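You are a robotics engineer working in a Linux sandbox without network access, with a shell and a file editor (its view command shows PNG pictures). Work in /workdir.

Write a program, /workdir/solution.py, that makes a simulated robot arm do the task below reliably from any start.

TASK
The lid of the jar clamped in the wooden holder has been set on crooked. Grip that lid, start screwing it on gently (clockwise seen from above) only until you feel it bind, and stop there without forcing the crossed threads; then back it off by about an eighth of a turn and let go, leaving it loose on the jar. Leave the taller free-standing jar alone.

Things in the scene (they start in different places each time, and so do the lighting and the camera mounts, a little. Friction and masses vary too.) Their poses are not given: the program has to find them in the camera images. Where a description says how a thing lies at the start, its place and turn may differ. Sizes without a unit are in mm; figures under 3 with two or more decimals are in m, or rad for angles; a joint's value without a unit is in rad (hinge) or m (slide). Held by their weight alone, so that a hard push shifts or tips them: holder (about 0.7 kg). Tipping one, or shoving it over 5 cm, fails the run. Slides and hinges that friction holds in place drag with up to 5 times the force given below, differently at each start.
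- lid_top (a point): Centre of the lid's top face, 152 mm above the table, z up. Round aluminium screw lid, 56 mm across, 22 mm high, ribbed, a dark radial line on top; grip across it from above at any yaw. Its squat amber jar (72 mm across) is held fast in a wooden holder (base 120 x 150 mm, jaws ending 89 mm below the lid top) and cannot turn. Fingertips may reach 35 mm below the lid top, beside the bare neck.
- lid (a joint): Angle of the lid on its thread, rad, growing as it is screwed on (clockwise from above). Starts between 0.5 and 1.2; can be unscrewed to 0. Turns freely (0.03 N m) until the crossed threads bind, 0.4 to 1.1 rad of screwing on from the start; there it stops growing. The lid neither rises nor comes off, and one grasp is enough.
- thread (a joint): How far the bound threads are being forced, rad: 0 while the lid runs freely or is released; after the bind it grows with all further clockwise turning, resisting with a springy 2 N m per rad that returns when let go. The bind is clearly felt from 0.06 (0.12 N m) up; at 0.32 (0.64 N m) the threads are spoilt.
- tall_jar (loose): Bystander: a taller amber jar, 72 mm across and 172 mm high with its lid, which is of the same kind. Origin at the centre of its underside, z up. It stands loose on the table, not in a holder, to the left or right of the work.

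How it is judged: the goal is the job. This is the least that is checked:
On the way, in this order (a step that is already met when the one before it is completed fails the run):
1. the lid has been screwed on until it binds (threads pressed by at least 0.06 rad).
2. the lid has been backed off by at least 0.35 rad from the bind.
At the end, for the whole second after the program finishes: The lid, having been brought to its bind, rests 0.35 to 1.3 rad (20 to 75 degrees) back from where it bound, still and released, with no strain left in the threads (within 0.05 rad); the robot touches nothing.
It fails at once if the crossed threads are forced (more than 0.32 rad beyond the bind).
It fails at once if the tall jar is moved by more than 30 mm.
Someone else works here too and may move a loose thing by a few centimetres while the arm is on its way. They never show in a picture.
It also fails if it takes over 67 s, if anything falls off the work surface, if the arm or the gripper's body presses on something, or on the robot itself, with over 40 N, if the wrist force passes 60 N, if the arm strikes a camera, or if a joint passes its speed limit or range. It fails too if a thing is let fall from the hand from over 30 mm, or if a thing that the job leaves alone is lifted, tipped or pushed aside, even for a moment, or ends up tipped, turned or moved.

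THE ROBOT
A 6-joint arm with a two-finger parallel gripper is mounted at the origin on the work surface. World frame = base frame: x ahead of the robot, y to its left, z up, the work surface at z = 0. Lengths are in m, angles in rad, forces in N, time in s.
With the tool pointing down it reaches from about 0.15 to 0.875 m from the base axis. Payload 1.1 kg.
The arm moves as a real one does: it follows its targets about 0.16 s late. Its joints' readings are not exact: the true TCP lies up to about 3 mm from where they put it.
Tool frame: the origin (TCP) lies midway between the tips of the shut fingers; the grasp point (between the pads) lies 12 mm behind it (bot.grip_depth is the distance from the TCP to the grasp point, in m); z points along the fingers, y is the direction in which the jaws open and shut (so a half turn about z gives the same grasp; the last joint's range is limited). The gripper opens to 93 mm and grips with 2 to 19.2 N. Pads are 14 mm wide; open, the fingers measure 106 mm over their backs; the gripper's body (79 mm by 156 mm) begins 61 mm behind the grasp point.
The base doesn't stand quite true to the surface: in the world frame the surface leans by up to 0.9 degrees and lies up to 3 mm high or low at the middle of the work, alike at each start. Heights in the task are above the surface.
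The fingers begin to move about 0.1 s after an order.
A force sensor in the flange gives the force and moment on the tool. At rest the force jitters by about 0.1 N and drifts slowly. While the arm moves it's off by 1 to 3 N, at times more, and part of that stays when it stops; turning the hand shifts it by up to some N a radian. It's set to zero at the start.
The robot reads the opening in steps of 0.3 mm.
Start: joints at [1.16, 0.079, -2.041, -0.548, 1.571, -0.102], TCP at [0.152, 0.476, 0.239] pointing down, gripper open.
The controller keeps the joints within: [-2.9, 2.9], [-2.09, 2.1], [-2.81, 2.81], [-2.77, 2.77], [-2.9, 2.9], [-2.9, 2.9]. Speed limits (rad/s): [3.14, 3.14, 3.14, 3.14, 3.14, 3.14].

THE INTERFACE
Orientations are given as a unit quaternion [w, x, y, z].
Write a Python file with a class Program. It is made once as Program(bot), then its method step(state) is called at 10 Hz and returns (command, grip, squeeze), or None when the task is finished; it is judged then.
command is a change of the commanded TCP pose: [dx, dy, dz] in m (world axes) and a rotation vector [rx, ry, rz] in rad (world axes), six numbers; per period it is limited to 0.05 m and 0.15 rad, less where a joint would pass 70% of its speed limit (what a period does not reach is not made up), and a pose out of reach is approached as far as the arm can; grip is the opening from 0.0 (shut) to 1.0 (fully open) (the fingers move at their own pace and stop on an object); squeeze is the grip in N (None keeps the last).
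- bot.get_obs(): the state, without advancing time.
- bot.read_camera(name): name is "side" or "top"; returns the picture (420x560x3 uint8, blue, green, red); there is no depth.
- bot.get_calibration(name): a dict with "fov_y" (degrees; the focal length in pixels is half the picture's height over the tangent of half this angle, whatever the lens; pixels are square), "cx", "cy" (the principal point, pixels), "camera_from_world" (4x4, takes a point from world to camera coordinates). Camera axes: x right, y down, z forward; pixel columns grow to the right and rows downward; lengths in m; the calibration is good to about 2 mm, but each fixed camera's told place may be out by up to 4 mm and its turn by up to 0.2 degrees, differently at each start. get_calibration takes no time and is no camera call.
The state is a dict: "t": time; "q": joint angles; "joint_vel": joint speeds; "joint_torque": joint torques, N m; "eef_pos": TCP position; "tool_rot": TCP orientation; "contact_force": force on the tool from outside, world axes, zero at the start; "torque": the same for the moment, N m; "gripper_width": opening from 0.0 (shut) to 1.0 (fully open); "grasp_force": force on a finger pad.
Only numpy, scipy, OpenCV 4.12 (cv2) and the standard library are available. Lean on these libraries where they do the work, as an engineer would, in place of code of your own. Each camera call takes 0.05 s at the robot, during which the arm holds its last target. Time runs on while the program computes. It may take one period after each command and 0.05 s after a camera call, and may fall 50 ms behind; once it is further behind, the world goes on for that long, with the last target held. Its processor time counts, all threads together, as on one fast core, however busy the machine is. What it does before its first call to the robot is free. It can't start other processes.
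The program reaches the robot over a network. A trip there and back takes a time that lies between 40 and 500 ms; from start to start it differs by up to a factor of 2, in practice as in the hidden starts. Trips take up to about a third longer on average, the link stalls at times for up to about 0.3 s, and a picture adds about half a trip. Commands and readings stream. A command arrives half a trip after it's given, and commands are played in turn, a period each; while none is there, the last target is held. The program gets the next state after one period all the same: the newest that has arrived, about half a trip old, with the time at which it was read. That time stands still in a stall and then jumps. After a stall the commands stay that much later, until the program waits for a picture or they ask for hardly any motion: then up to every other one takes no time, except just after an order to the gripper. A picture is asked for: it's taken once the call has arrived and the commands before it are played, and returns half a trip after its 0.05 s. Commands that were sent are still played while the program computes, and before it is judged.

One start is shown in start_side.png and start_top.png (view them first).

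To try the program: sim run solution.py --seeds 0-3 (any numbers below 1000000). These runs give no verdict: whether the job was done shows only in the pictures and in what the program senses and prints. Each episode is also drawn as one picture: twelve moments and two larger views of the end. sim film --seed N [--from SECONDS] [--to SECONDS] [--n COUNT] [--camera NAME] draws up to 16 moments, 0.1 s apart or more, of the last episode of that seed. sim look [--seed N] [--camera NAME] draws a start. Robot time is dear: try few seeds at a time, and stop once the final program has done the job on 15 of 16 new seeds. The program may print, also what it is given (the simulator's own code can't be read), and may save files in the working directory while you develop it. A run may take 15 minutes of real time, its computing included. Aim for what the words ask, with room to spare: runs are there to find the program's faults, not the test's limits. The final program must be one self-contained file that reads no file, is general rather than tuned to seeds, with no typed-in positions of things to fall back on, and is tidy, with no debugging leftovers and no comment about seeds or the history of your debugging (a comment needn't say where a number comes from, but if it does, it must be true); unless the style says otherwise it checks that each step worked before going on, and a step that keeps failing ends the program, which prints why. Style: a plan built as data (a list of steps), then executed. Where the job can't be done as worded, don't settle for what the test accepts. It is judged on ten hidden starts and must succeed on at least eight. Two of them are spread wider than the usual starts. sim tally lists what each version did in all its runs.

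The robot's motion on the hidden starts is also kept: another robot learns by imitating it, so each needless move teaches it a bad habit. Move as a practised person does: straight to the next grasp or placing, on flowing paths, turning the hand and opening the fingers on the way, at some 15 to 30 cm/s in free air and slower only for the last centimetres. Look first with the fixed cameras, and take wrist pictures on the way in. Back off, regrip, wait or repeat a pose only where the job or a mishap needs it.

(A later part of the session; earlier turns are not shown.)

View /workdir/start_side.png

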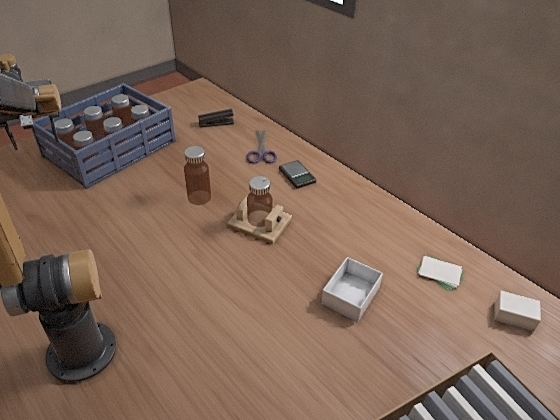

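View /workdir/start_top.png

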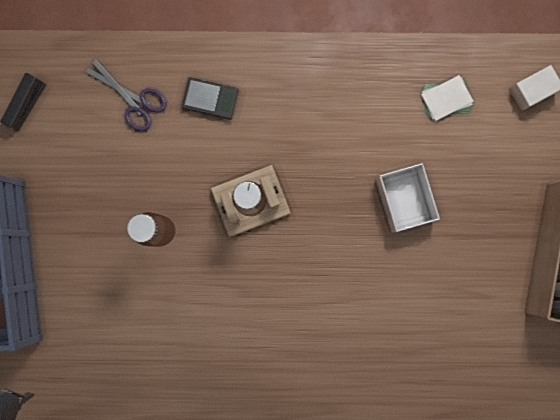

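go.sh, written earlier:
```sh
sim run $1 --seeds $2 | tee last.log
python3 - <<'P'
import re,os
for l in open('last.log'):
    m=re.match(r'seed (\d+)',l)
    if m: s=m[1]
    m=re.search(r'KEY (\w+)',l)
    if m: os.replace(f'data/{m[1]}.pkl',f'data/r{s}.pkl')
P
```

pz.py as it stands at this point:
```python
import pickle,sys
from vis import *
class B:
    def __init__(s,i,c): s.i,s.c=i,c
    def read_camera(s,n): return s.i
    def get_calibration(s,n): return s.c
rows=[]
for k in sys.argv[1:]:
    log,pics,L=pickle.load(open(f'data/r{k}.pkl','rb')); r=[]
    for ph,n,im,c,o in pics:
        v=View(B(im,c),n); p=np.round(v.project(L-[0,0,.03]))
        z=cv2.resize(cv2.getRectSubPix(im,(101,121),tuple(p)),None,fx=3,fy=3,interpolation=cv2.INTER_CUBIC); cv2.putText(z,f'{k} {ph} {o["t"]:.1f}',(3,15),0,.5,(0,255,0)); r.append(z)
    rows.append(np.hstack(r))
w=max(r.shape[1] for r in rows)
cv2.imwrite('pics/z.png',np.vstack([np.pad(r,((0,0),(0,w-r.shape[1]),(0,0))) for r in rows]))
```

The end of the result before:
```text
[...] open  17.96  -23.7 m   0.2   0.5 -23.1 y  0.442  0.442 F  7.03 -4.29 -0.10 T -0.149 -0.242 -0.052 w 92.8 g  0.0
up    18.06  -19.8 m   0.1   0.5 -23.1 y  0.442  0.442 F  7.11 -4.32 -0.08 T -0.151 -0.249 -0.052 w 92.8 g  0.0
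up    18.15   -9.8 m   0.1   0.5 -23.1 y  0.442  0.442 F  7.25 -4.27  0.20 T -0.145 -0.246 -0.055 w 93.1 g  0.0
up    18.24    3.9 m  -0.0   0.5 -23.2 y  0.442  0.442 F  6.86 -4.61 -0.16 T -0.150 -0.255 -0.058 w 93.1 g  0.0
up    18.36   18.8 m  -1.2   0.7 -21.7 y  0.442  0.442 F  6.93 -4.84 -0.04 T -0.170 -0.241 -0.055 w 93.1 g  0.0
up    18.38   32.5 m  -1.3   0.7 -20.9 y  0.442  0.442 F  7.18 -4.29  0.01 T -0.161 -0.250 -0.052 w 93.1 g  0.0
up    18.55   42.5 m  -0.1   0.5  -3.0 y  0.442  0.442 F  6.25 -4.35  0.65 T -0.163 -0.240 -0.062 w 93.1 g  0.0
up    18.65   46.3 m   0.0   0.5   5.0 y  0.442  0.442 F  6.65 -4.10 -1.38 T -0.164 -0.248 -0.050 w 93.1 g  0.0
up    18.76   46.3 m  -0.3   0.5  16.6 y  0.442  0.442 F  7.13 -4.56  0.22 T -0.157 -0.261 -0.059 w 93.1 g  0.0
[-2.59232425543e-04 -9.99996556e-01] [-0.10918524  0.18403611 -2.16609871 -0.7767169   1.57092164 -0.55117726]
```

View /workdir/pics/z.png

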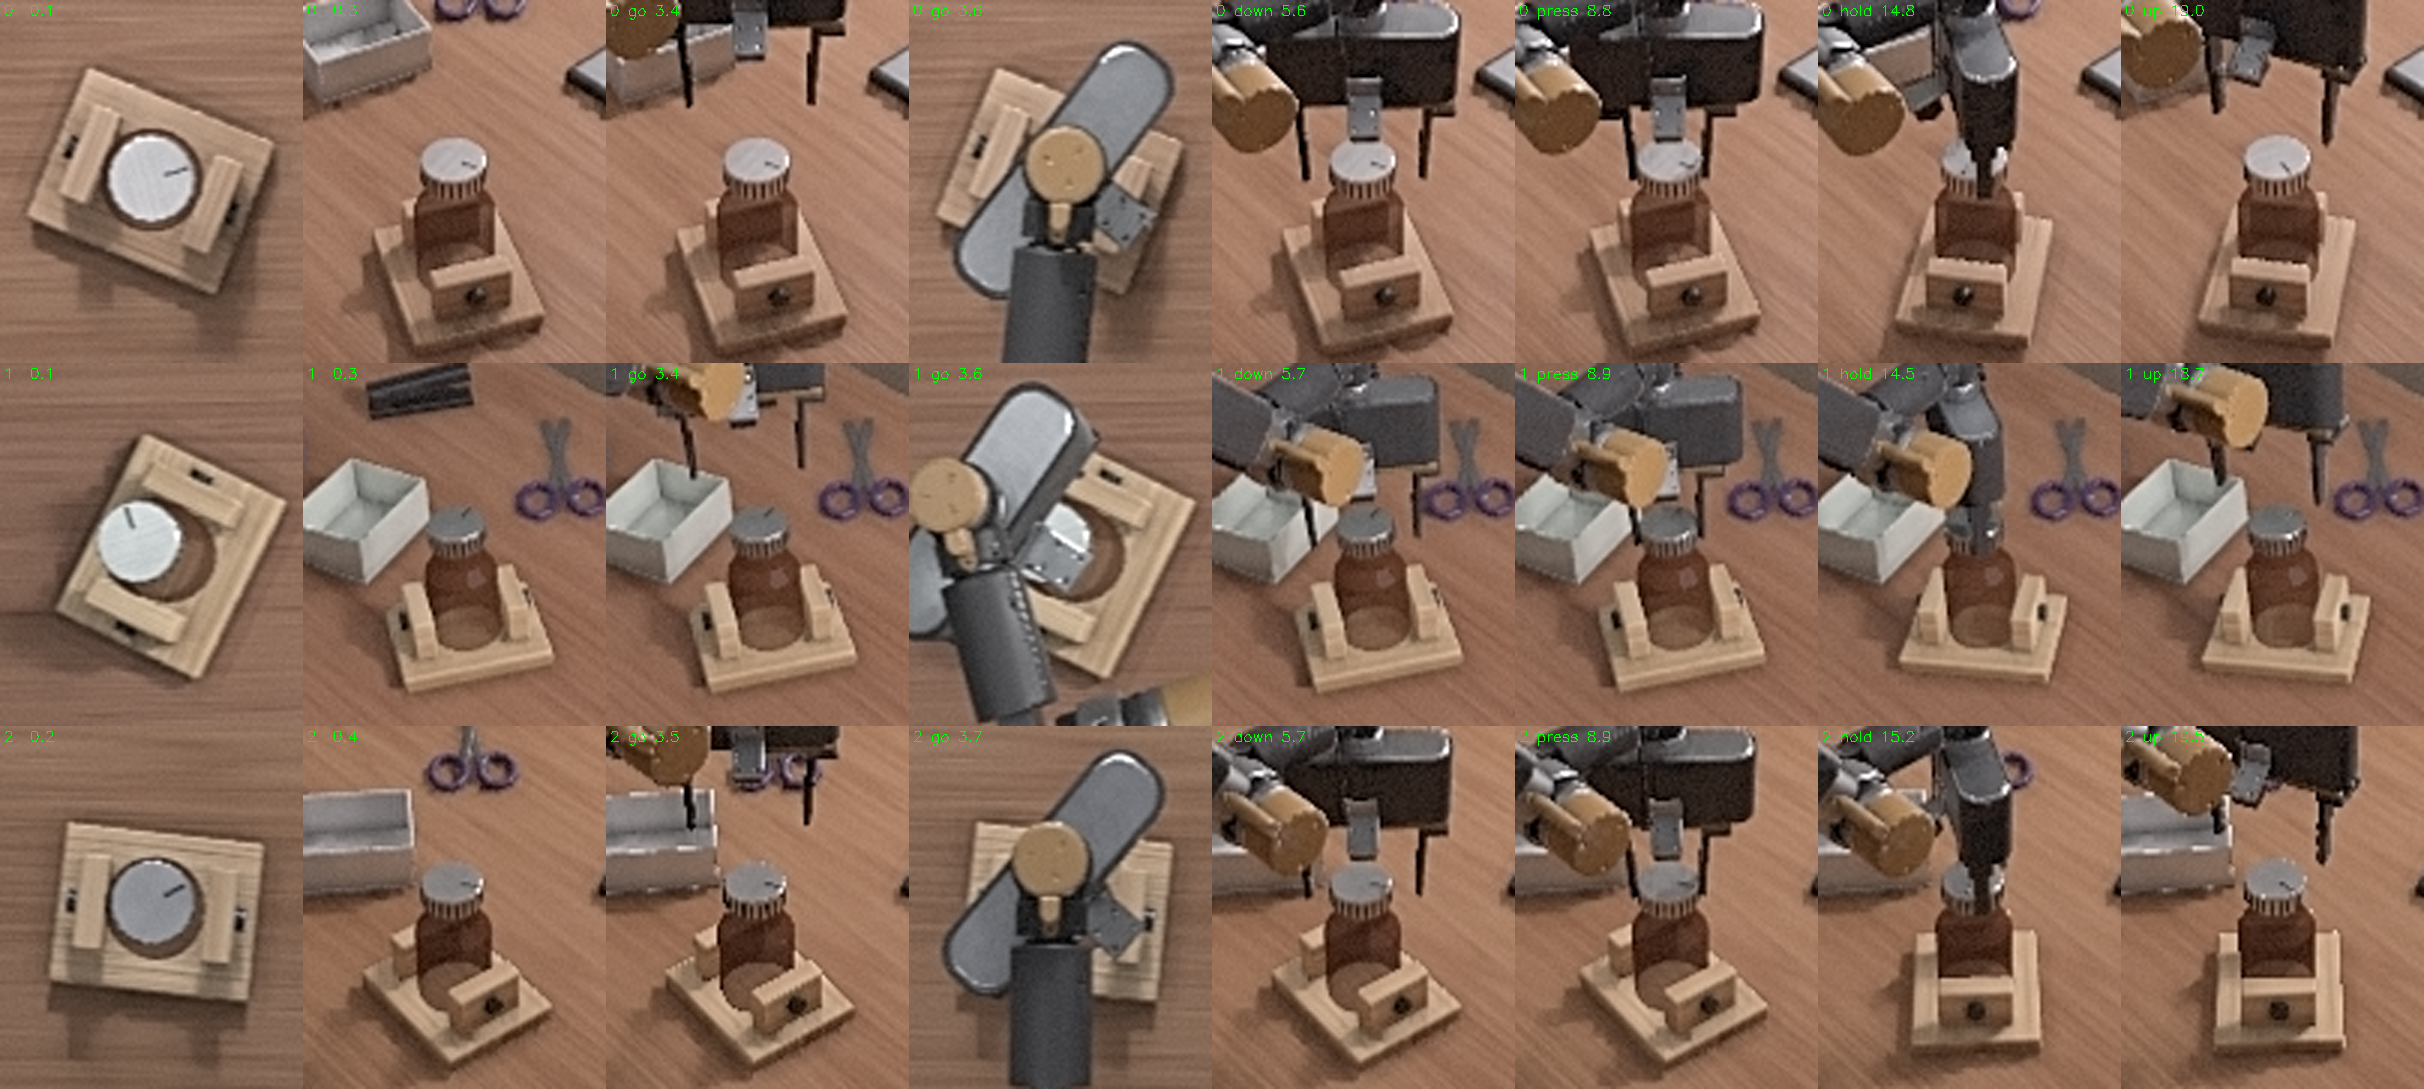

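```bash
cd /workdir; cat > plot.py <<'E'
import pickle,sys,numpy as np,cv2
from scipy.spatial.transform import Rotation as R
def panel(series,title,W=480,H=260):
    im=np.full((H,W,3),255,np.uint8)
    X=np.concatenate([s[0] for s in series]);Y=np.concatenate([s[1] for s in series])
    x0,x1,y0,y1=X.min(),X.max(),Y.min(),Y.max()+1e-9
    P=lambda x,y:np.stack([45+(x-x0)/(x1-x0)*(W-55),H-20-(y-y0)/(y1-y0)*(H-40)],-1).astype(np.int32)
    def ticks(a,b):
        s=10**np.floor(np.log10((b-a)/4)); s*=[k for k in (1,2,5,10) if (b-a)/(s*k)<9][0]; return np.arange(np.ceil(a/s),np.floor(b/s)+1)*s
    for y in ticks(y0,y1): cv2.line(im,tuple(P(x0,y)),tuple(P(x1,y)),(220,)*3); cv2.putText(im,'%.3g'%y,(2,P(x0,y)[1]),0,.38,0)
    for x in ticks(x0,x1): cv2.line(im,tuple(P(x,y0)),tuple(P(x,y1)),(220,)*3); cv2.putText(im,'%.3g'%x,(P(x,y0)[0]-8,H-5),0,.38,0)
    for s,c in zip(series,[(0,0,220),(0,150,0),(220,0,0),(0,0,0),(200,0,200)]): cv2.polylines(im,[P(*s)],False,c,1,cv2.LINE_AA)
    cv2.putText(im,title,(50,13),0,.45,0); return im
def load(k):
    log,pics,L=pickle.load(open(f'data/r{k}.pkl','rb'))
    d={n:np.array([l[1][n] for l in log]) for n in log[0][1]}
    d['ph']=np.array([l[0] for l in log]); d['c']=np.array([l[2] for l in log]); d['cy']=np.array([l[3] for l in log])
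    d['M']=R.from_quat(d['tool_rot'],scalar_first=True).as_matrix(); d['y']=np.arctan2(d['M'][:,1,0],d['M'][:,0,0]); d['L']=L; d['pics']=pics
    d['er']=np.r_[L[:2]/np.linalg.norm(L[:2]),0]; d['et']=np.cross([0,0,1],d['er'])
    return d
if __name__=='__main__':
  rows=[]
  for k in sys.argv[1:]:
    d=load(k); g=np.where(d['grasp_force']>1)[0]; s=slice(g[0]-4,g[-1]+5); t=d['t'][s]; er,et=d['er'],d['et']
    F=d['contact_force'][s]-d['contact_force'][s][1]; T=d['torque'][s]-d['torque'][s][1]; p=(d['eef_pos'][s]-d['eef_pos'][s][3])*1e3
    rows.append(np.hstack([panel([(d['y'][s][0]-d['y'][s],T[:,2])],f'{k} Tz vs turn'),panel([(t,F@er),(t,F@et),(t,F[:,2])],'F r,t,z'),panel([(t,p@er),(t,p@et),(t,p[:,2]),(t,d['M'][s][:,:,2]@er*100)],'pos r,t,z mm; tilt crad  R=%.3f'%np.linalg.norm(d['L'][:2])),panel([(t,d['y'][s]),(t,d['cy'][s]),(t,T[:,2])],'yaw')]))
  cv2.imwrite('pics/p.png',np.vstack(rows))
E
python3 plot.py 0 1 2
cat > kin.py <<'E'
from plot import *
np.set_printoptions(precision=4,suppress=True)
D=[load(k) for k in (0,1,2)]
q=np.vstack([d['q'] for d in D]);p=np.vstack([d['eef_pos'] for d in D])
print((q[:,1]+q[:,2]-q[:,3])[::60])
a=q[:,1];b=a+q[:,2];c=b-q[:,3]
A=np.stack([np.exp(1j*a),np.exp(1j*b),np.exp(1j*c),np.ones(len(a))],1)
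w=p[:,2]+1j*np.hypot(p[:,0],p[:,1])
for sb in (1,-1):
  for sc in (1,-1):
    b=a+sb*q[:,2];c=b+sc*q[:,3]
    A=np.stack([np.exp(1j*a),np.exp(1j*b),np.exp(1j*c),np.ones(len(a))],1)
    x=np.linalg.lstsq(A,w,rcond=None)[0];print(sb,sc,c.std(),x,np.abs(A@x-w).std())
for d in D:
    m=np.isin(d['ph'],['press','turn','hold']); i=np.where(d['ph']=='close')[0][1]
    e=(d['eef_pos']-d['c']);e=e-e[i]; F=d['contact_force']-d['contact_force'][i]
    for j in np.where(m)[0][[19,35,50,-1]]: print(np.linalg.norm(d['L'][:2]).round(3),(e[j]@d['er']*1e3).round(2),(e[j,2]*1e3).round(2),F[j,2].round(1),(d['M'][j][:,2]@d['er']).round(4))
E
python3 kin.py
```

View /workdir/pics/p.png

```text
[-1.4148 -1.0369 -1.0048 -1.4175 -0.6232 -0.596  -1.6366 -0.8439 -0.8172]
1 1 0.2566619175683296 [ 0.1365+0.5118j  0.1375+0.172j  -0.0199+0.0674j -0.0196+0.2112j] 0.0023465881740951607
1 -1 0.3069249553945268 [ 0.1714+0.482j   0.1978+0.2966j -0.0826-0.041j  -0.0393+0.2232j] 0.0023968940809324236
-1 1 0.007472229822928085 [0.3935+0.0005j 0.3721-0.0007j 0.1475+0.2024j 0.2422+0.0032j] 2.6207942084472013e-05
-1 -1 0.22491827162986194 [ 0.4016+0.0026j  0.5942-0.0153j -0.0776+0.0835j  0.1032+0.0621j] 0.0005222104364939813
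0.488 1.66 2.71 12.2 0.0069
0.488 2.5 3.67 15.7 0.0101
0.488 3.02 4.21 17.1 0.0121
0.488 4.76 5.62 17.5 0.0171
0.594 1.45 3.05 11.0 0.0061
0.594 2.4 4.34 14.4 0.01
0.594 2.98 5.16 16.4 0.0124
0.594 4.32 6.46 16.4 0.0164
0.54 1.63 2.94 11.4 0.0068
0.54 2.57 4.19 14.8 0.0105
0.54 3.3 4.94 16.1 0.0131
0.54 5.13 6.62 17.6 0.0188
```

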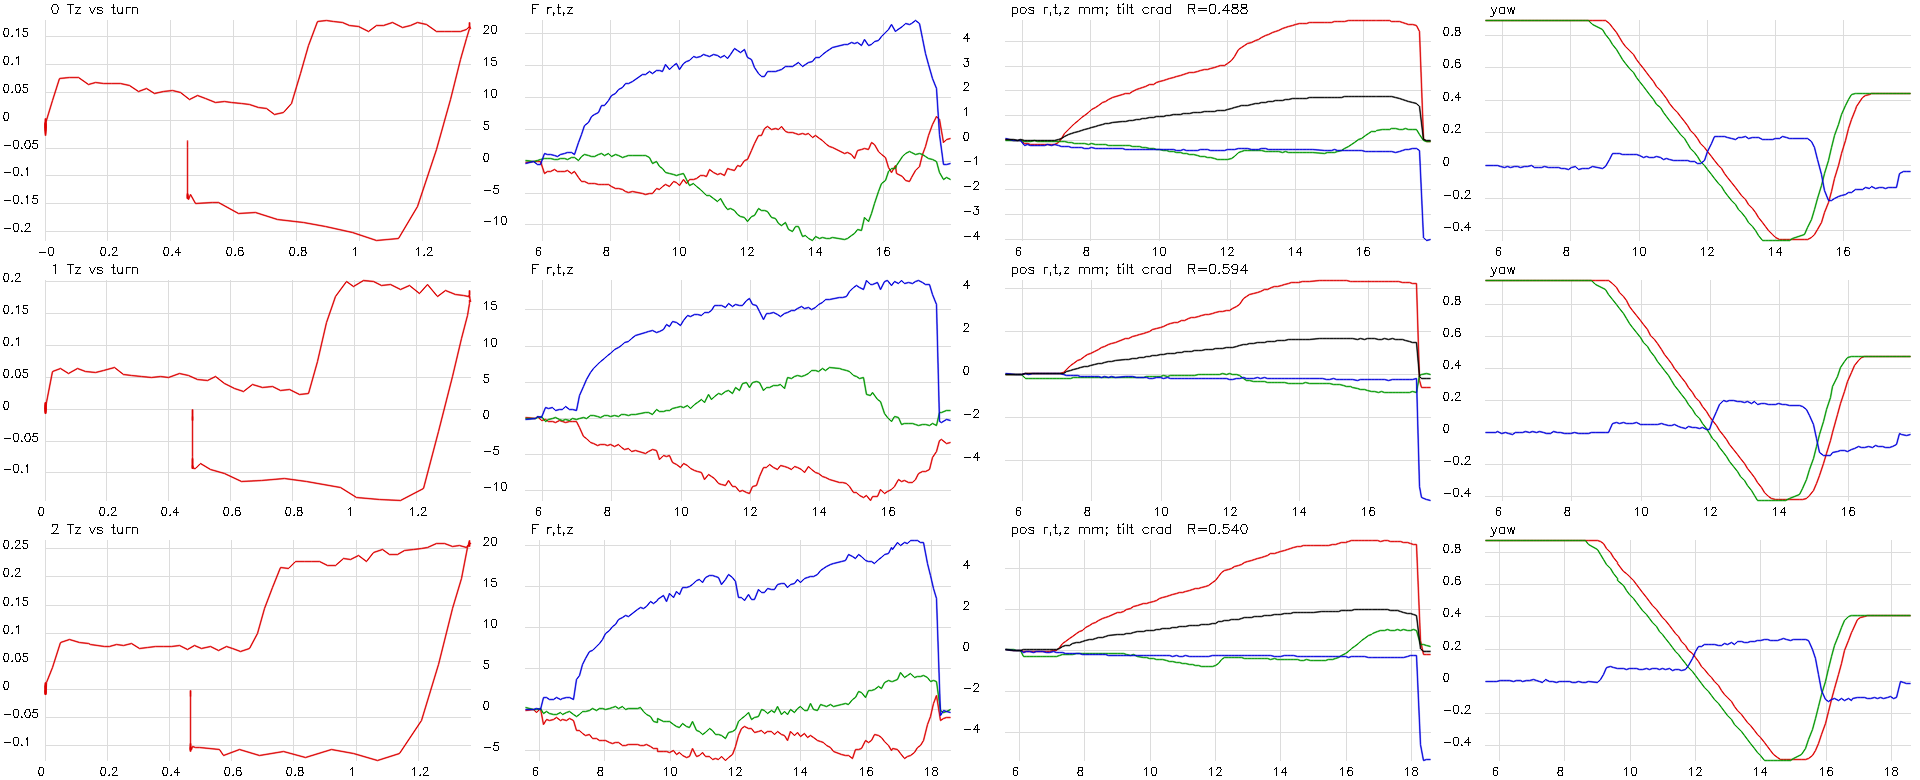

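```bash
cd /workdir; cat > solution.py <<'E'
"""Screw a crooked lid on until it binds, back it off an eighth of a turn and let go.

The fixed cameras find the lid and the wrist moment reveals the bind. The holder would
spin on the table under that moment, so the hand bears down on the lid while it turns.
"""
from typing import Callable, NamedTuple, Optional

import cv2
import numpy as np
from scipy.optimize import least_squares
from scipy.spatial.transform import Rotation

UP = np.array([0.0, 0.0, 1.0])
PERIOD = 0.1
ATTEMPTS = 3

# The lid
LID_HEIGHT = 0.152
LID_RADIUS = 0.028
THREAD_STIFFNESS = 2.0  # N m / rad
MIN_RIM_TOP = 0.42  # least rim score that counts as a lid, for each camera
MIN_RIM_SIDE = 0.2

# Reaching and gripping
FULL_OPENING = 0.093
TRAVEL_SPEED = 0.27
NEAR_SPEED = 0.10
HOVER = 0.045  # fingertips above the lid top
GRIP_DEPTH = 0.020  # fingertips below the lid top
TOUCH_SQUEEZE = 4.0
FIRM_SQUEEZE = 19.2
BUMP_FORCE = 9.0

# Bearing down, and how far the arm yields to each newton of it
STEADY_LOAD = 22.0
FLEX_UP = 0.00036
FLEX_OUTWARD = 0.00026
FLEX_PITCH = 0.001
LOAD_GAIN = 2e-5  # m per newton of error and period
MAX_TRIM = 0.004

# Turning, in rad; strain is counted on top of the drag of the freely running lid
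SCREW_SPEED = 0.25
SCREW_LEAD = 0.09  # the most that is ever commanded beyond the last angle felt to be free
WIND_UP = 0.10  # the drag has built up within this turn
BIND_HINT = 0.03
BIND_CLEAR = 0.065
MAX_SCREW = 1.35
BACK_OFF = np.pi / 4
BACK_SPEED = 0.8


class StepFailed(Exception):
    """A step did not have the effect it should have."""


def circle(radius, count=48):
    """Level circle of points about the origin; several radii give one row each."""
    angle = np.linspace(0, 2 * np.pi, count, endpoint=False)
    return np.multiply.outer(radius, np.stack([np.cos(angle), np.sin(angle), 0 * angle], -1))


def warmth(bgr):
    """Near 0 for bare metal, clearly positive for wood and amber glass."""
    return (bgr[..., 2] - bgr[..., 0]) / (bgr[..., 2] + bgr[..., 0] + 10)


class View:
    """A fresh picture together with its camera's geometry."""

    def __init__(self, bot, name):
        self.image = bot.read_camera(name).astype(np.float32)
        calibration = bot.get_calibration(name)
        self.focal = self.image.shape[0] / 2 / np.tan(np.radians(calibration["fov_y"]) / 2)
        self.principal = np.array([calibration["cx"], calibration["cy"]])
        pose = np.asarray(calibration["camera_from_world"])
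        self.rot = pose[:3, :3]
        self.origin = -self.rot.T @ pose[:3, 3]

    def project(self, points):
        local = (points - self.origin) @ self.rot.T
        return local[..., :2] / local[..., 2:] * self.focal + self.principal

    def lift(self, pixel, height):
        """The world point at this height that shows at this pixel."""
        ray = np.append((pixel - self.principal) / self.focal, 1) @ self.rot
        return self.origin + ray * (height - self.origin[2]) / ray[2]

    def colours(self, points):
        """The colours seen at a two-dimensional array of world points."""
        pixels = self.project(points).astype(np.float32)
        return cv2.remap(self.image, pixels, None, cv2.INTER_LINEAR,
                         borderMode=cv2.BORDER_REPLICATE)


def rim_scores(view, centres):
    """How much each centre looks like that of a grey, sharp-edged disc of lid size, 0 to 1."""
    face, inner, outer = (view.colours(centres[:, None] + circle(LID_RADIUS + offset))
                          for offset in (-0.014, -0.0025, 0.0025))
    edge = (np.abs(np.log((inner.mean(-1) + 10) / (outer.mean(-1) + 10)))
            + 3 * np.maximum(warmth(outer) - warmth(inner), 0))
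    metal = np.clip((0.16 - np.abs(warmth(np.hstack([face, inner])))) / 0.06, 0, 1)
    return np.tanh(edge).mean(1) * metal.mean(1) ** 2


def fit_rim(view, guess, reach):
    """The best lid centre within reach of a guess and level with it, and its score."""
    for span, pitch in ((reach, 0.002), (0.002, 0.0004)):
        ticks = np.arange(-span, span + pitch / 2, pitch)
        shifts = np.stack(np.meshgrid(ticks, ticks, [0.0]), -1).reshape(-1, 3)
        centres = guess + shifts[np.linalg.norm(shifts, axis=1) < span + pitch / 2]
        scores = rim_scores(view, centres)
        guess = centres[scores.argmax()]
    return guess, scores.max()


def lids_from_above(top):
    """Centres of the lids in the top picture, taken to be at the height of the crooked one."""
    radius = LID_RADIUS * top.focal / (top.origin[2] - LID_HEIGHT)
    half = int(1.35 * radius)
    distance = np.hypot(*np.mgrid[-half:half + 1, -half:half + 1])
    disc = distance < radius
    ring = (distance <= half) & ~disc
    metal = np.clip((0.16 - warmth(top.image)) / 0.12, 0, 1)
    match = cv2.filter2D(metal, -1, disc / disc.sum() - ring / ring.sum())
    for _ in range(10):
        peak = cv2.minMaxLoc(match)[3]
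        cv2.circle(match, peak, half, -1, cv2.FILLED)
        centre, score = fit_rim(top, top.lift(np.array(peak), LID_HEIGHT), 0.006)
        if score > MIN_RIM_TOP:
            yield centre, score


def holder_evidence(top, centre):
    """Up to 1 for yellowish wood round the jar's foot, plus up to 1 for a dark radial line."""
    foot = np.append(centre[:2], 0.02)
    near, far = (np.median(cv2.cvtColor(top.colours(foot + circle(radii)), cv2.COLOR_BGR2HSV)[..., 0])
                 for radii in ([0.046, 0.051, 0.056], [0.11, 0.12, 0.13]))
    spokes = top.colours(centre + circle(np.linspace(0.011, 0.021, 6), 180)).mean((0, 2))
    darkness = 1 - spokes.min() / np.median(spokes)
    return np.clip((near - far) / 3, 0, 1) + np.clip(darkness / 0.3, 0, 1)


def triangulate(sightings):
    """The lid centre that best fits the (view, point) sightings and the lid's known height."""
    def misses(point):
        off_ray = [np.cross(point - seen, seen - view.origin) / np.linalg.norm(seen - view.origin)
                   for view, seen in sightings]
        return np.append(off_ray, 0.6 * (point[2] - LID_HEIGHT))

    return least_squares(misses, sightings[0][1], method="lm").x


def eased(distance, speed, ramp=4):
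    """Share of a move done after each period, speeding up and slowing down over ramp periods."""
    cruise = max(1, int(np.ceil(abs(distance) / speed / PERIOD)))
    pace = np.convolve(np.ones(cruise), np.ones(ramp))
    return np.cumsum(pace) / pace.sum()


def heading(state):
    """Yaw of the tool's x axis, anticlockwise from above."""
    axis = Rotation.from_quat(state["tool_rot"], scalar_first=True).apply([1, 0, 0])
    return np.arctan2(axis[1], axis[0])


class Program:
    """Executes PLAN. Its actions set the targets below and yield once for each period."""

    def __init__(self, bot):
        self.bot = bot
        self.state = bot.get_obs()

        self.position = np.array(self.state["eef_pos"])
        self.yaw = heading(self.state)
        self.opening = 1.0
        self.squeeze = TOUCH_SQUEEZE
        self.load = 0.0
        self.trim = 0.0

        self.lid = None  # centre of the lid top
        self.side_lid = None  # the same as the side camera alone places it
        self.grip_yaw = None
        self.rest_force = None
        self.rest_torque = None
        self.bind_yaw = None
        self.drag = None

        self.sent = self.target_pose()
        self.run = self.execute(PLAN)

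    def step(self, state):
        self.state = state
        try:
            next(self.run)
        except StopIteration:
            return None
        (position, rot), (sent_position, sent_rot) = self.target_pose(), self.sent
        self.sent = position, rot
        command = np.append(position - sent_position, (rot * sent_rot.inv()).as_rotvec())
        return command, self.opening, self.squeeze

    def execute(self, plan):
        names = [step.name for step in plan]
        failures = dict.fromkeys(names, 0)
        index = 0
        while index < len(plan):
            step = plan[index]
            try:
                yield from step.action(self) or ()
                index += 1
            except StepFailed as why:
                failures[step.name] += 1
                give_up = step.retry_from is None or failures[step.name] >= ATTEMPTS
                print(f"Could not {step.name}: {why}.", "Stopping." if give_up else "Trying again.")
                yield from self.get_clear()
                if give_up:
                    return
                index = names.index(step.retry_from)
        print("Done: the lid was brought to its bind, backed off and released.")

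    # Sensing and moving

    def target_pose(self):
        """The pose to command so that the arm, flexed by its load, stands in the wanted one."""
        outward = np.append(self.position[:2], 0) / np.linalg.norm(self.position[:2])
        flex = (FLEX_UP + self.trim / STEADY_LOAD) * UP + FLEX_OUTWARD * outward
        pitch = Rotation.from_rotvec(self.load * FLEX_PITCH * np.cross(UP, outward))
        return self.position - self.load * flex, pitch * Rotation.from_rotvec(self.yaw * UP)

    def felt_load(self):
        return self.state["contact_force"][2] - self.rest_force

    def felt_torque(self):
        """The moment that resists clockwise turning."""
        return self.state["torque"][2] - self.rest_torque

    def width(self):
        return self.state["gripper_width"] * FULL_OPENING

    def holds_lid(self):
        return (abs(self.width() - 2 * LID_RADIUS) < 0.003
                and self.state["grasp_force"] > TOUCH_SQUEEZE / 2)

    def keep_steady(self):
        """Check the grip and hold the load on the lid at its set value."""
        if not self.holds_lid():
            raise StepFailed("the lid slipped from the fingers")
        trim = self.trim + LOAD_GAIN * (self.load - self.felt_load())
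        self.trim = np.clip(trim, -MAX_TRIM, MAX_TRIM)

    def wait_for(self, condition, why, patience=2.5):
        deadline = self.state["t"] + patience
        while not condition():
            if self.state["t"] > deadline:
                raise StepFailed(why)
            yield

    def glide(self, goal, speed, corner=None, yaw=None):
        """Move to the goal, straight or curving past a corner, and turn the hand on the way."""
        start, start_yaw = self.position, self.yaw
        corner = (start + goal) / 2 if corner is None else corner
        turn = 0.0 if yaw is None else yaw - start_yaw
        u = np.linspace(0, 1, 200)[:, None]
        path = (1 - u) ** 2 * start + 2 * u * (1 - u) * corner + u ** 2 * goal
        along = np.append(0, np.cumsum(np.linalg.norm(np.diff(path, axis=0), axis=1)))
        for share in eased(along[-1], speed):
            self.position = np.array([np.interp(share * along[-1], along, axis) for axis in path.T])
            self.yaw = start_yaw + share * turn
            yield

    def shift_load(self, load):
        for self.load in np.linspace(self.load, load, 6)[1:]:
            yield

    def get_clear(self):
        """After a mishap, free the lid and raise the hand if it is down beside it."""
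        if self.lid is None or self.position[2] > self.lid[2] + 0.9 * HOVER:
            return
        try:
            yield from self.let_go()
            yield from self.withdraw()
        except StepFailed as why:
            print(f"Could not get clear: {why}.")

    # The steps of the plan

    def find_lid(self):
        top, side = View(self.bot, "top"), View(self.bot, "side")
        lids = [(holder_evidence(top, centre), rim, centre) for centre, rim in lids_from_above(top)]
        lids = [(evidence * rim, centre) for evidence, rim, centre in lids if evidence > 0.9]
        if not lids:
            raise StepFailed("the top camera shows no lid in a holder")
        top_lid = max(lids, key=lambda lid: lid[0])[1]
        self.side_lid, score = fit_rim(side, top_lid, 0.03)
        if score < MIN_RIM_SIDE:
            raise StepFailed("the side camera shows no lid where the top camera does")
        self.lid = triangulate([(top, top_lid), (side, self.side_lid)])
        # With the jaws across the side camera's line of sight, no finger hides the lid.
        sight = self.lid - side.origin
        self.grip_yaw = np.arctan2(sight[1], sight[0])

    def reach(self):
        """Stay at the starting height, above the tall jar, and curve down over the lid."""
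        corner = np.append(self.lid[:2], self.position[2])
        yield from self.glide(self.lid + HOVER * UP, TRAVEL_SPEED, corner, self.grip_yaw)

    def look_again(self):
        """Follow the lid if the holder has been moved since the last look."""
        seen, score = fit_rim(View(self.bot, "side"), self.side_lid, 0.06)
        if score < MIN_RIM_SIDE:
            raise StepFailed("the side camera no longer shows the lid")
        if np.linalg.norm(seen - self.side_lid) > 0.003:
            self.lid = self.lid + seen - self.side_lid
            self.side_lid = seen

    def lower(self):
        goal = self.lid - GRIP_DEPTH * UP
        self.rest_force = self.state["contact_force"][2]
        for _ in self.glide(goal, NEAR_SPEED, np.append(goal[:2], self.position[2])):
            if self.felt_load() > BUMP_FORCE:
                raise StepFailed("a finger met something on the way down")
            yield
        yield from self.wait_for(lambda: np.linalg.norm(self.state["eef_pos"] - goal) < 0.007,
                                 "the hand did not arrive at the lid")

    def grip(self):
        self.rest_force = self.state["contact_force"][2]
        self.rest_torque = self.state["torque"][2]
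        self.opening, self.squeeze = 0.0, TOUCH_SQUEEZE
        yield from self.wait_for(self.holds_lid, "the fingers did not close across the lid")
        self.squeeze = FIRM_SQUEEZE

    def bear_down(self):
        yield from self.shift_load(STEADY_LOAD)
        yield from self.wait_for(lambda: self.felt_load() > 0.3 * STEADY_LOAD and self.holds_lid(),
                                 "the lid does not take the load")

    def screw_to_bind(self):
        """Turn clockwise until the moment climbs clearly above the drag.

        The command leads the last angle felt to be free by SCREW_LEAD at most, so neither
        lag nor a stalled link can force the threads further than that.
        """
        start = self.yaw
        history = []
        bind = drag = None
        while True:
            turned, torque = start - heading(self.state), self.felt_torque()
            history.append((turned, torque))
            free = [moment for angle, moment in history
                    if max(WIND_UP, turned - 0.22) < angle < turned - 0.06]
            if bind is None:
                drag = np.median(free) if free else torque
            strain = max(torque - drag, 0) / THREAD_STIFFNESS
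            if strain < BIND_HINT:
                bind = None
            elif bind is None:
                bind = turned - strain
            elif strain > BIND_CLEAR or turned - bind > 0.9 * SCREW_LEAD:
                break
            if turned > MAX_SCREW:
                raise StepFailed(f"no bind was felt within {turned:.2f} rad")
            limit = (turned - strain if bind is None else bind) + SCREW_LEAD
            self.yaw -= np.clip(0.7 * (limit - (start - self.yaw)), 0, SCREW_SPEED * PERIOD)
            self.keep_steady()
            yield
        self.bind_yaw = start - bind
        # The sensor drifts as the hand turns, so the early readings give the truest drag.
        self.drag = np.median([moment for angle, moment in history if angle > WIND_UP][:8])
        print(f"Bind felt after {bind:.2f} rad, {torque - drag:.2f} N m above the drag.")

    def back_off(self):
        # The drag winds the thread's spring one way going on and the other way coming off.
        start, goal = self.yaw, self.bind_yaw + BACK_OFF + 2 * self.drag / THREAD_STIFFNESS
        for share in eased(goal - start, BACK_SPEED):
            self.yaw = start + share * (goal - start)
            self.keep_steady()
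            yield
        yield from self.wait_for(lambda: abs(heading(self.state) - goal) < 0.15,
                                 "the hand did not turn back")

    def let_go(self):
        if self.load:
            yield from self.shift_load(0.0)
        self.opening = 1.0
        yield from self.wait_for(lambda: self.width() > 2 * LID_RADIUS + 0.006,
                                 "the fingers did not open")

    def withdraw(self):
        yield from self.glide(np.append(self.position[:2], self.lid[2] + HOVER), TRAVEL_SPEED)
        yield from self.wait_for(lambda: self.state["eef_pos"][2] > self.lid[2] + 0.01,
                                 "the hand did not rise clear of the lid")


class Step(NamedTuple):
    name: str
    action: Callable
    retry_from: Optional[str] = None


PLAN = [
    Step("find the lid", Program.find_lid, retry_from="find the lid"),
    Step("reach over the lid", Program.reach),
    Step("look again", Program.look_again, retry_from="look again"),
    Step("lower the hand", Program.lower, retry_from="look again"),
    Step("grip the lid", Program.grip, retry_from="look again"),
    Step("steady the holder", Program.bear_down, retry_from="look again"),
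    Step("screw on to the bind", Program.screw_to_bind),
    Step("back off", Program.back_off),
    Step("let go", Program.let_go),
    Step("withdraw", Program.withdraw),
]
E
cat > dev_tail.py <<'E'

import pickle,hashlib
class Tap:
    def __init__(s,bot,o): s.b=bot;s.o=o
    def get_obs(s): return s.b.get_obs()
    def get_calibration(s,n): return s.b.get_calibration(n)
    def read_camera(s,n):
        im=s.b.read_camera(n); s.o.pics.append((s.o.ph,n,im,s.b.get_calibration(n),s.b.get_obs())); return im
def tag(st):
    def act(p):
        p.ph=st.name.split()[0]; return st.action(p)
    return st._replace(action=act)
def audit(p):
    yield from p.glide(p.position+[0,0,.05],.3)
    yield from p.glide(np.array([.2,.42,.25]),.45)
    for i in range(3): yield
    View(p.bot,'top')
PLAN=[tag(s) for s in PLAN+[Step('audit',audit)]]
Base=Program
class Program(Base):
    def __init__(s,bot):
        s.pics=[];s.log=[];s.ph=''; super().__init__(Tap(bot,s))
    def step(s,st):
        r=super().step(st); s.log.append((s.ph,st,s.sent[0],s.yaw))
        if r is None:
            k=hashlib.md5(s.pics[0][2].tobytes()).hexdigest()[:6]; print('KEY',k)
            pickle.dump((s.log,s.pics,s.lid),open(f'data/{k}.pkl','wb'))
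        return r
E
cat > audit.py <<'E'
from plot import *
from solution import *
np.set_printoptions(precision=1,suppress=True)
class B:
    def __init__(s,p): s.p=p
    def read_camera(s,n): return s.p[2]
    def get_calibration(s,n): return s.p[3]
V=lambda p:View(B(p),'')
def lid(v): return max(lids_from_above(v),key=lambda c:c[1]*holder_evidence(v,c[0]))[0]
def mark(v,c): return v.colours(c+circle(np.linspace(.011,.023,8),720)).mean((0,2)).argmin()*np.pi/360
def ringim(v,c): return v.colours(np.r_[c[:2],.018]+circle(np.linspace(.062,.098,14),720)).mean(2)
rows=[]
for k in sys.argv[1:]:
    d=load(k);P=d['pics']; a,b=V(P[0]),V(P[-1]); ca,cb=lid(a),lid(b)
    ra,rb=ringim(a,ca),ringim(b,cb); sh=np.arange(-120,121); h=sh[np.argmin([np.abs(np.roll(ra,s,1)-rb).mean() for s in sh])]*np.pi/360
    m=(mark(b,cb)-mark(a,ca)+np.pi)%(2*np.pi)-np.pi
    s1,sc1=fit_rim(V(P[1]),ca,.03); s2,sc2=fit_rim(V(P[2]),s1,.06)
    i=np.where(d['ph']=='grip')[0][0]; w=np.where(np.isin(d['ph'],['screw','back']))[0]; th=d['y'][i]-d['y'][w]; T=d['torque'][w,2]-d['torque'][i,2]; n=th.argmax()
    drag=np.median(T[:n][(th[:n]>.1)&(th[:n]<.25)]); base=np.median(T[:n][(th[:n]>th[n]-.25)&(th[:n]<th[n]-.12)]); inc=T[max(0,n-3):n+3].max()-base
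    bind=th[n]-inc/2-drag/2; Fz=d['contact_force'][w,2]-d['contact_force'][i,2]; j=np.where(d['ph']=='steady')[0][0]; dp=(d['eef_pos'][w[-1]]-d['eef_pos'][j])*1e3
    print(f"{k:>4} R {np.linalg.norm(ca[:2]):.2f} side {sc1:.2f} {sc2:.2f} shift {((s2-s1)*1e3)[:2]} drag {drag:.3f} bind {bind:.2f} inc {inc:.3f} thread {(inc+drag)/2:.3f} BACK {bind+m-h:.2f} holder turn {h:.3f} move {((cb-ca)*1e3)[:2]} Fz@bind {Fz[n]:.1f} max {Fz.max():.1f} dr {dp@d['er']:.1f} dz {dp[2]:.1f} err {(d['eef_pos'][j]-d['L'])*1e3} w {d['gripper_width'][w].min()*93:.1f} T {d['t'][d['ph']=='withdraw'][-1]:.1f}")
    cr=lambda v,c:cv2.resize(cv2.getRectSubPix(v.image.astype(np.uint8),(110,110),tuple(v.project(c))),None,fx=2,fy=2)
    rows.append(np.vstack([cr(a,ca),cr(b,ca),cr(V(P[2]),s2)]))
cv2.imwrite('pics/z.png',np.hstack(rows))
E
cat solution.py dev_tail.py > dev.py; bash go.sh dev.py 0-3; python3 audit.py 0 1 2 3; python3 plot.py 0 1 2 3
```

View /workdir/pics/p.png

View /workdir/pics/z.png

```text
seed 0: ran (15.9 s, 0.05 s of it while the program computed)
  peaks (forces smoothed over 0.04 s; joint_speed as a share of its limit): {'wrist_N': 32.27, 'joint_speed': 0.34}
  printed:
    Bind felt after 0.77 rad, 0.15 N m above the drag.
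    Done: the lid was brought to its bind, backed off and released.
    KEY 8ec022
seed 1: ran (15.79 s, 0.06 s of it while the program computed)
  peaks (forces smoothed over 0.04 s; joint_speed as a share of its limit): {'wrist_N': 22.25, 'joint_speed': 0.27}
  printed:
    Bind felt after 0.85 rad, 0.14 N m above the drag.
    Done: the lid was brought to its bind, backed off and released.
    KEY 018e34
seed 2: ran (16.57 s, 0.05 s of it while the program computed)
  peaks (forces smoothed over 0.04 s; joint_speed as a share of its limit): {'wrist_N': 31.35, 'joint_speed': 0.3}
  printed:
    Bind felt after 0.67 rad, 0.14 N m above the drag.
    Done: the lid was brought to its bind, backed off and released.
    KEY 02cb9b
seed 3: ran (16.51 s, 0.06 s of it while the program computed)
  peaks (forces smoothed over 0.04 s; joint_speed as a share of its limit): {'wrist_N': 24.14, 'joint_speed': 0.34}
  printed:
    Bind felt after 0.71 rad, 0.13 N m above the drag.
    Done: the lid was brought to its bind, backed off and released.
    KEY bef6cd
seed 0 drawn, picture: /workdir/pics/film_25_0.png
seed 1 drawn, picture: /workdir/pics/film_25_1.png
seed 2 drawn, picture: /workdir/pics/film_25_2.png
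seed 3 drawn, picture: /workdir/pics/film_25_3.png
4 run
   0 R 0.49 side 0.64 0.61 shift [0. 0.] drag 0.076 bind 0.75 inc 0.153 thread 0.114 BACK 0.82 holder turn -0.009 move [ 1.6 -2. ] Fz@bind 21.8 max 29.8 dr 0.7 dz -0.4 err [  0.2   0.5 -18.9] w 55.5 T 11.9
   1 R 0.59 side 0.39 0.38 shift [ 0.4 -0.4] drag 0.062 bind 0.83 inc 0.158 thread 0.110 BACK 0.80 holder turn 0.000 move [-0.4  0.4] Fz@bind 22.1 max 23.0 dr 0.1 dz -0.3 err [  0.5   0.4 -18.7] w 55.5 T 12.1
   2 R 0.54 side 0.49 0.46 shift [-0.4  0.4] drag 0.079 bind 0.64 inc 0.162 thread 0.121 BACK 0.76 holder turn -0.009 move [ 2.9 -2.4] Fz@bind 21.4 max 28.8 dr 0.4 dz -0.4 err [  0.4   0.3 -18.8] w 55.5 T 12.6
   3 R 0.63 side 0.54 0.52 shift [-0.4  0. ] drag 0.136 bind 0.66 inc 0.149 thread 0.142 BACK 0.82 holder turn -0.017 move [ 1.7 -2.8] Fz@bind 20.0 max 23.1 dr 0.5 dz -0.3 err [  0.4   0.3 -18.7] w 55.5 T 12.2
```

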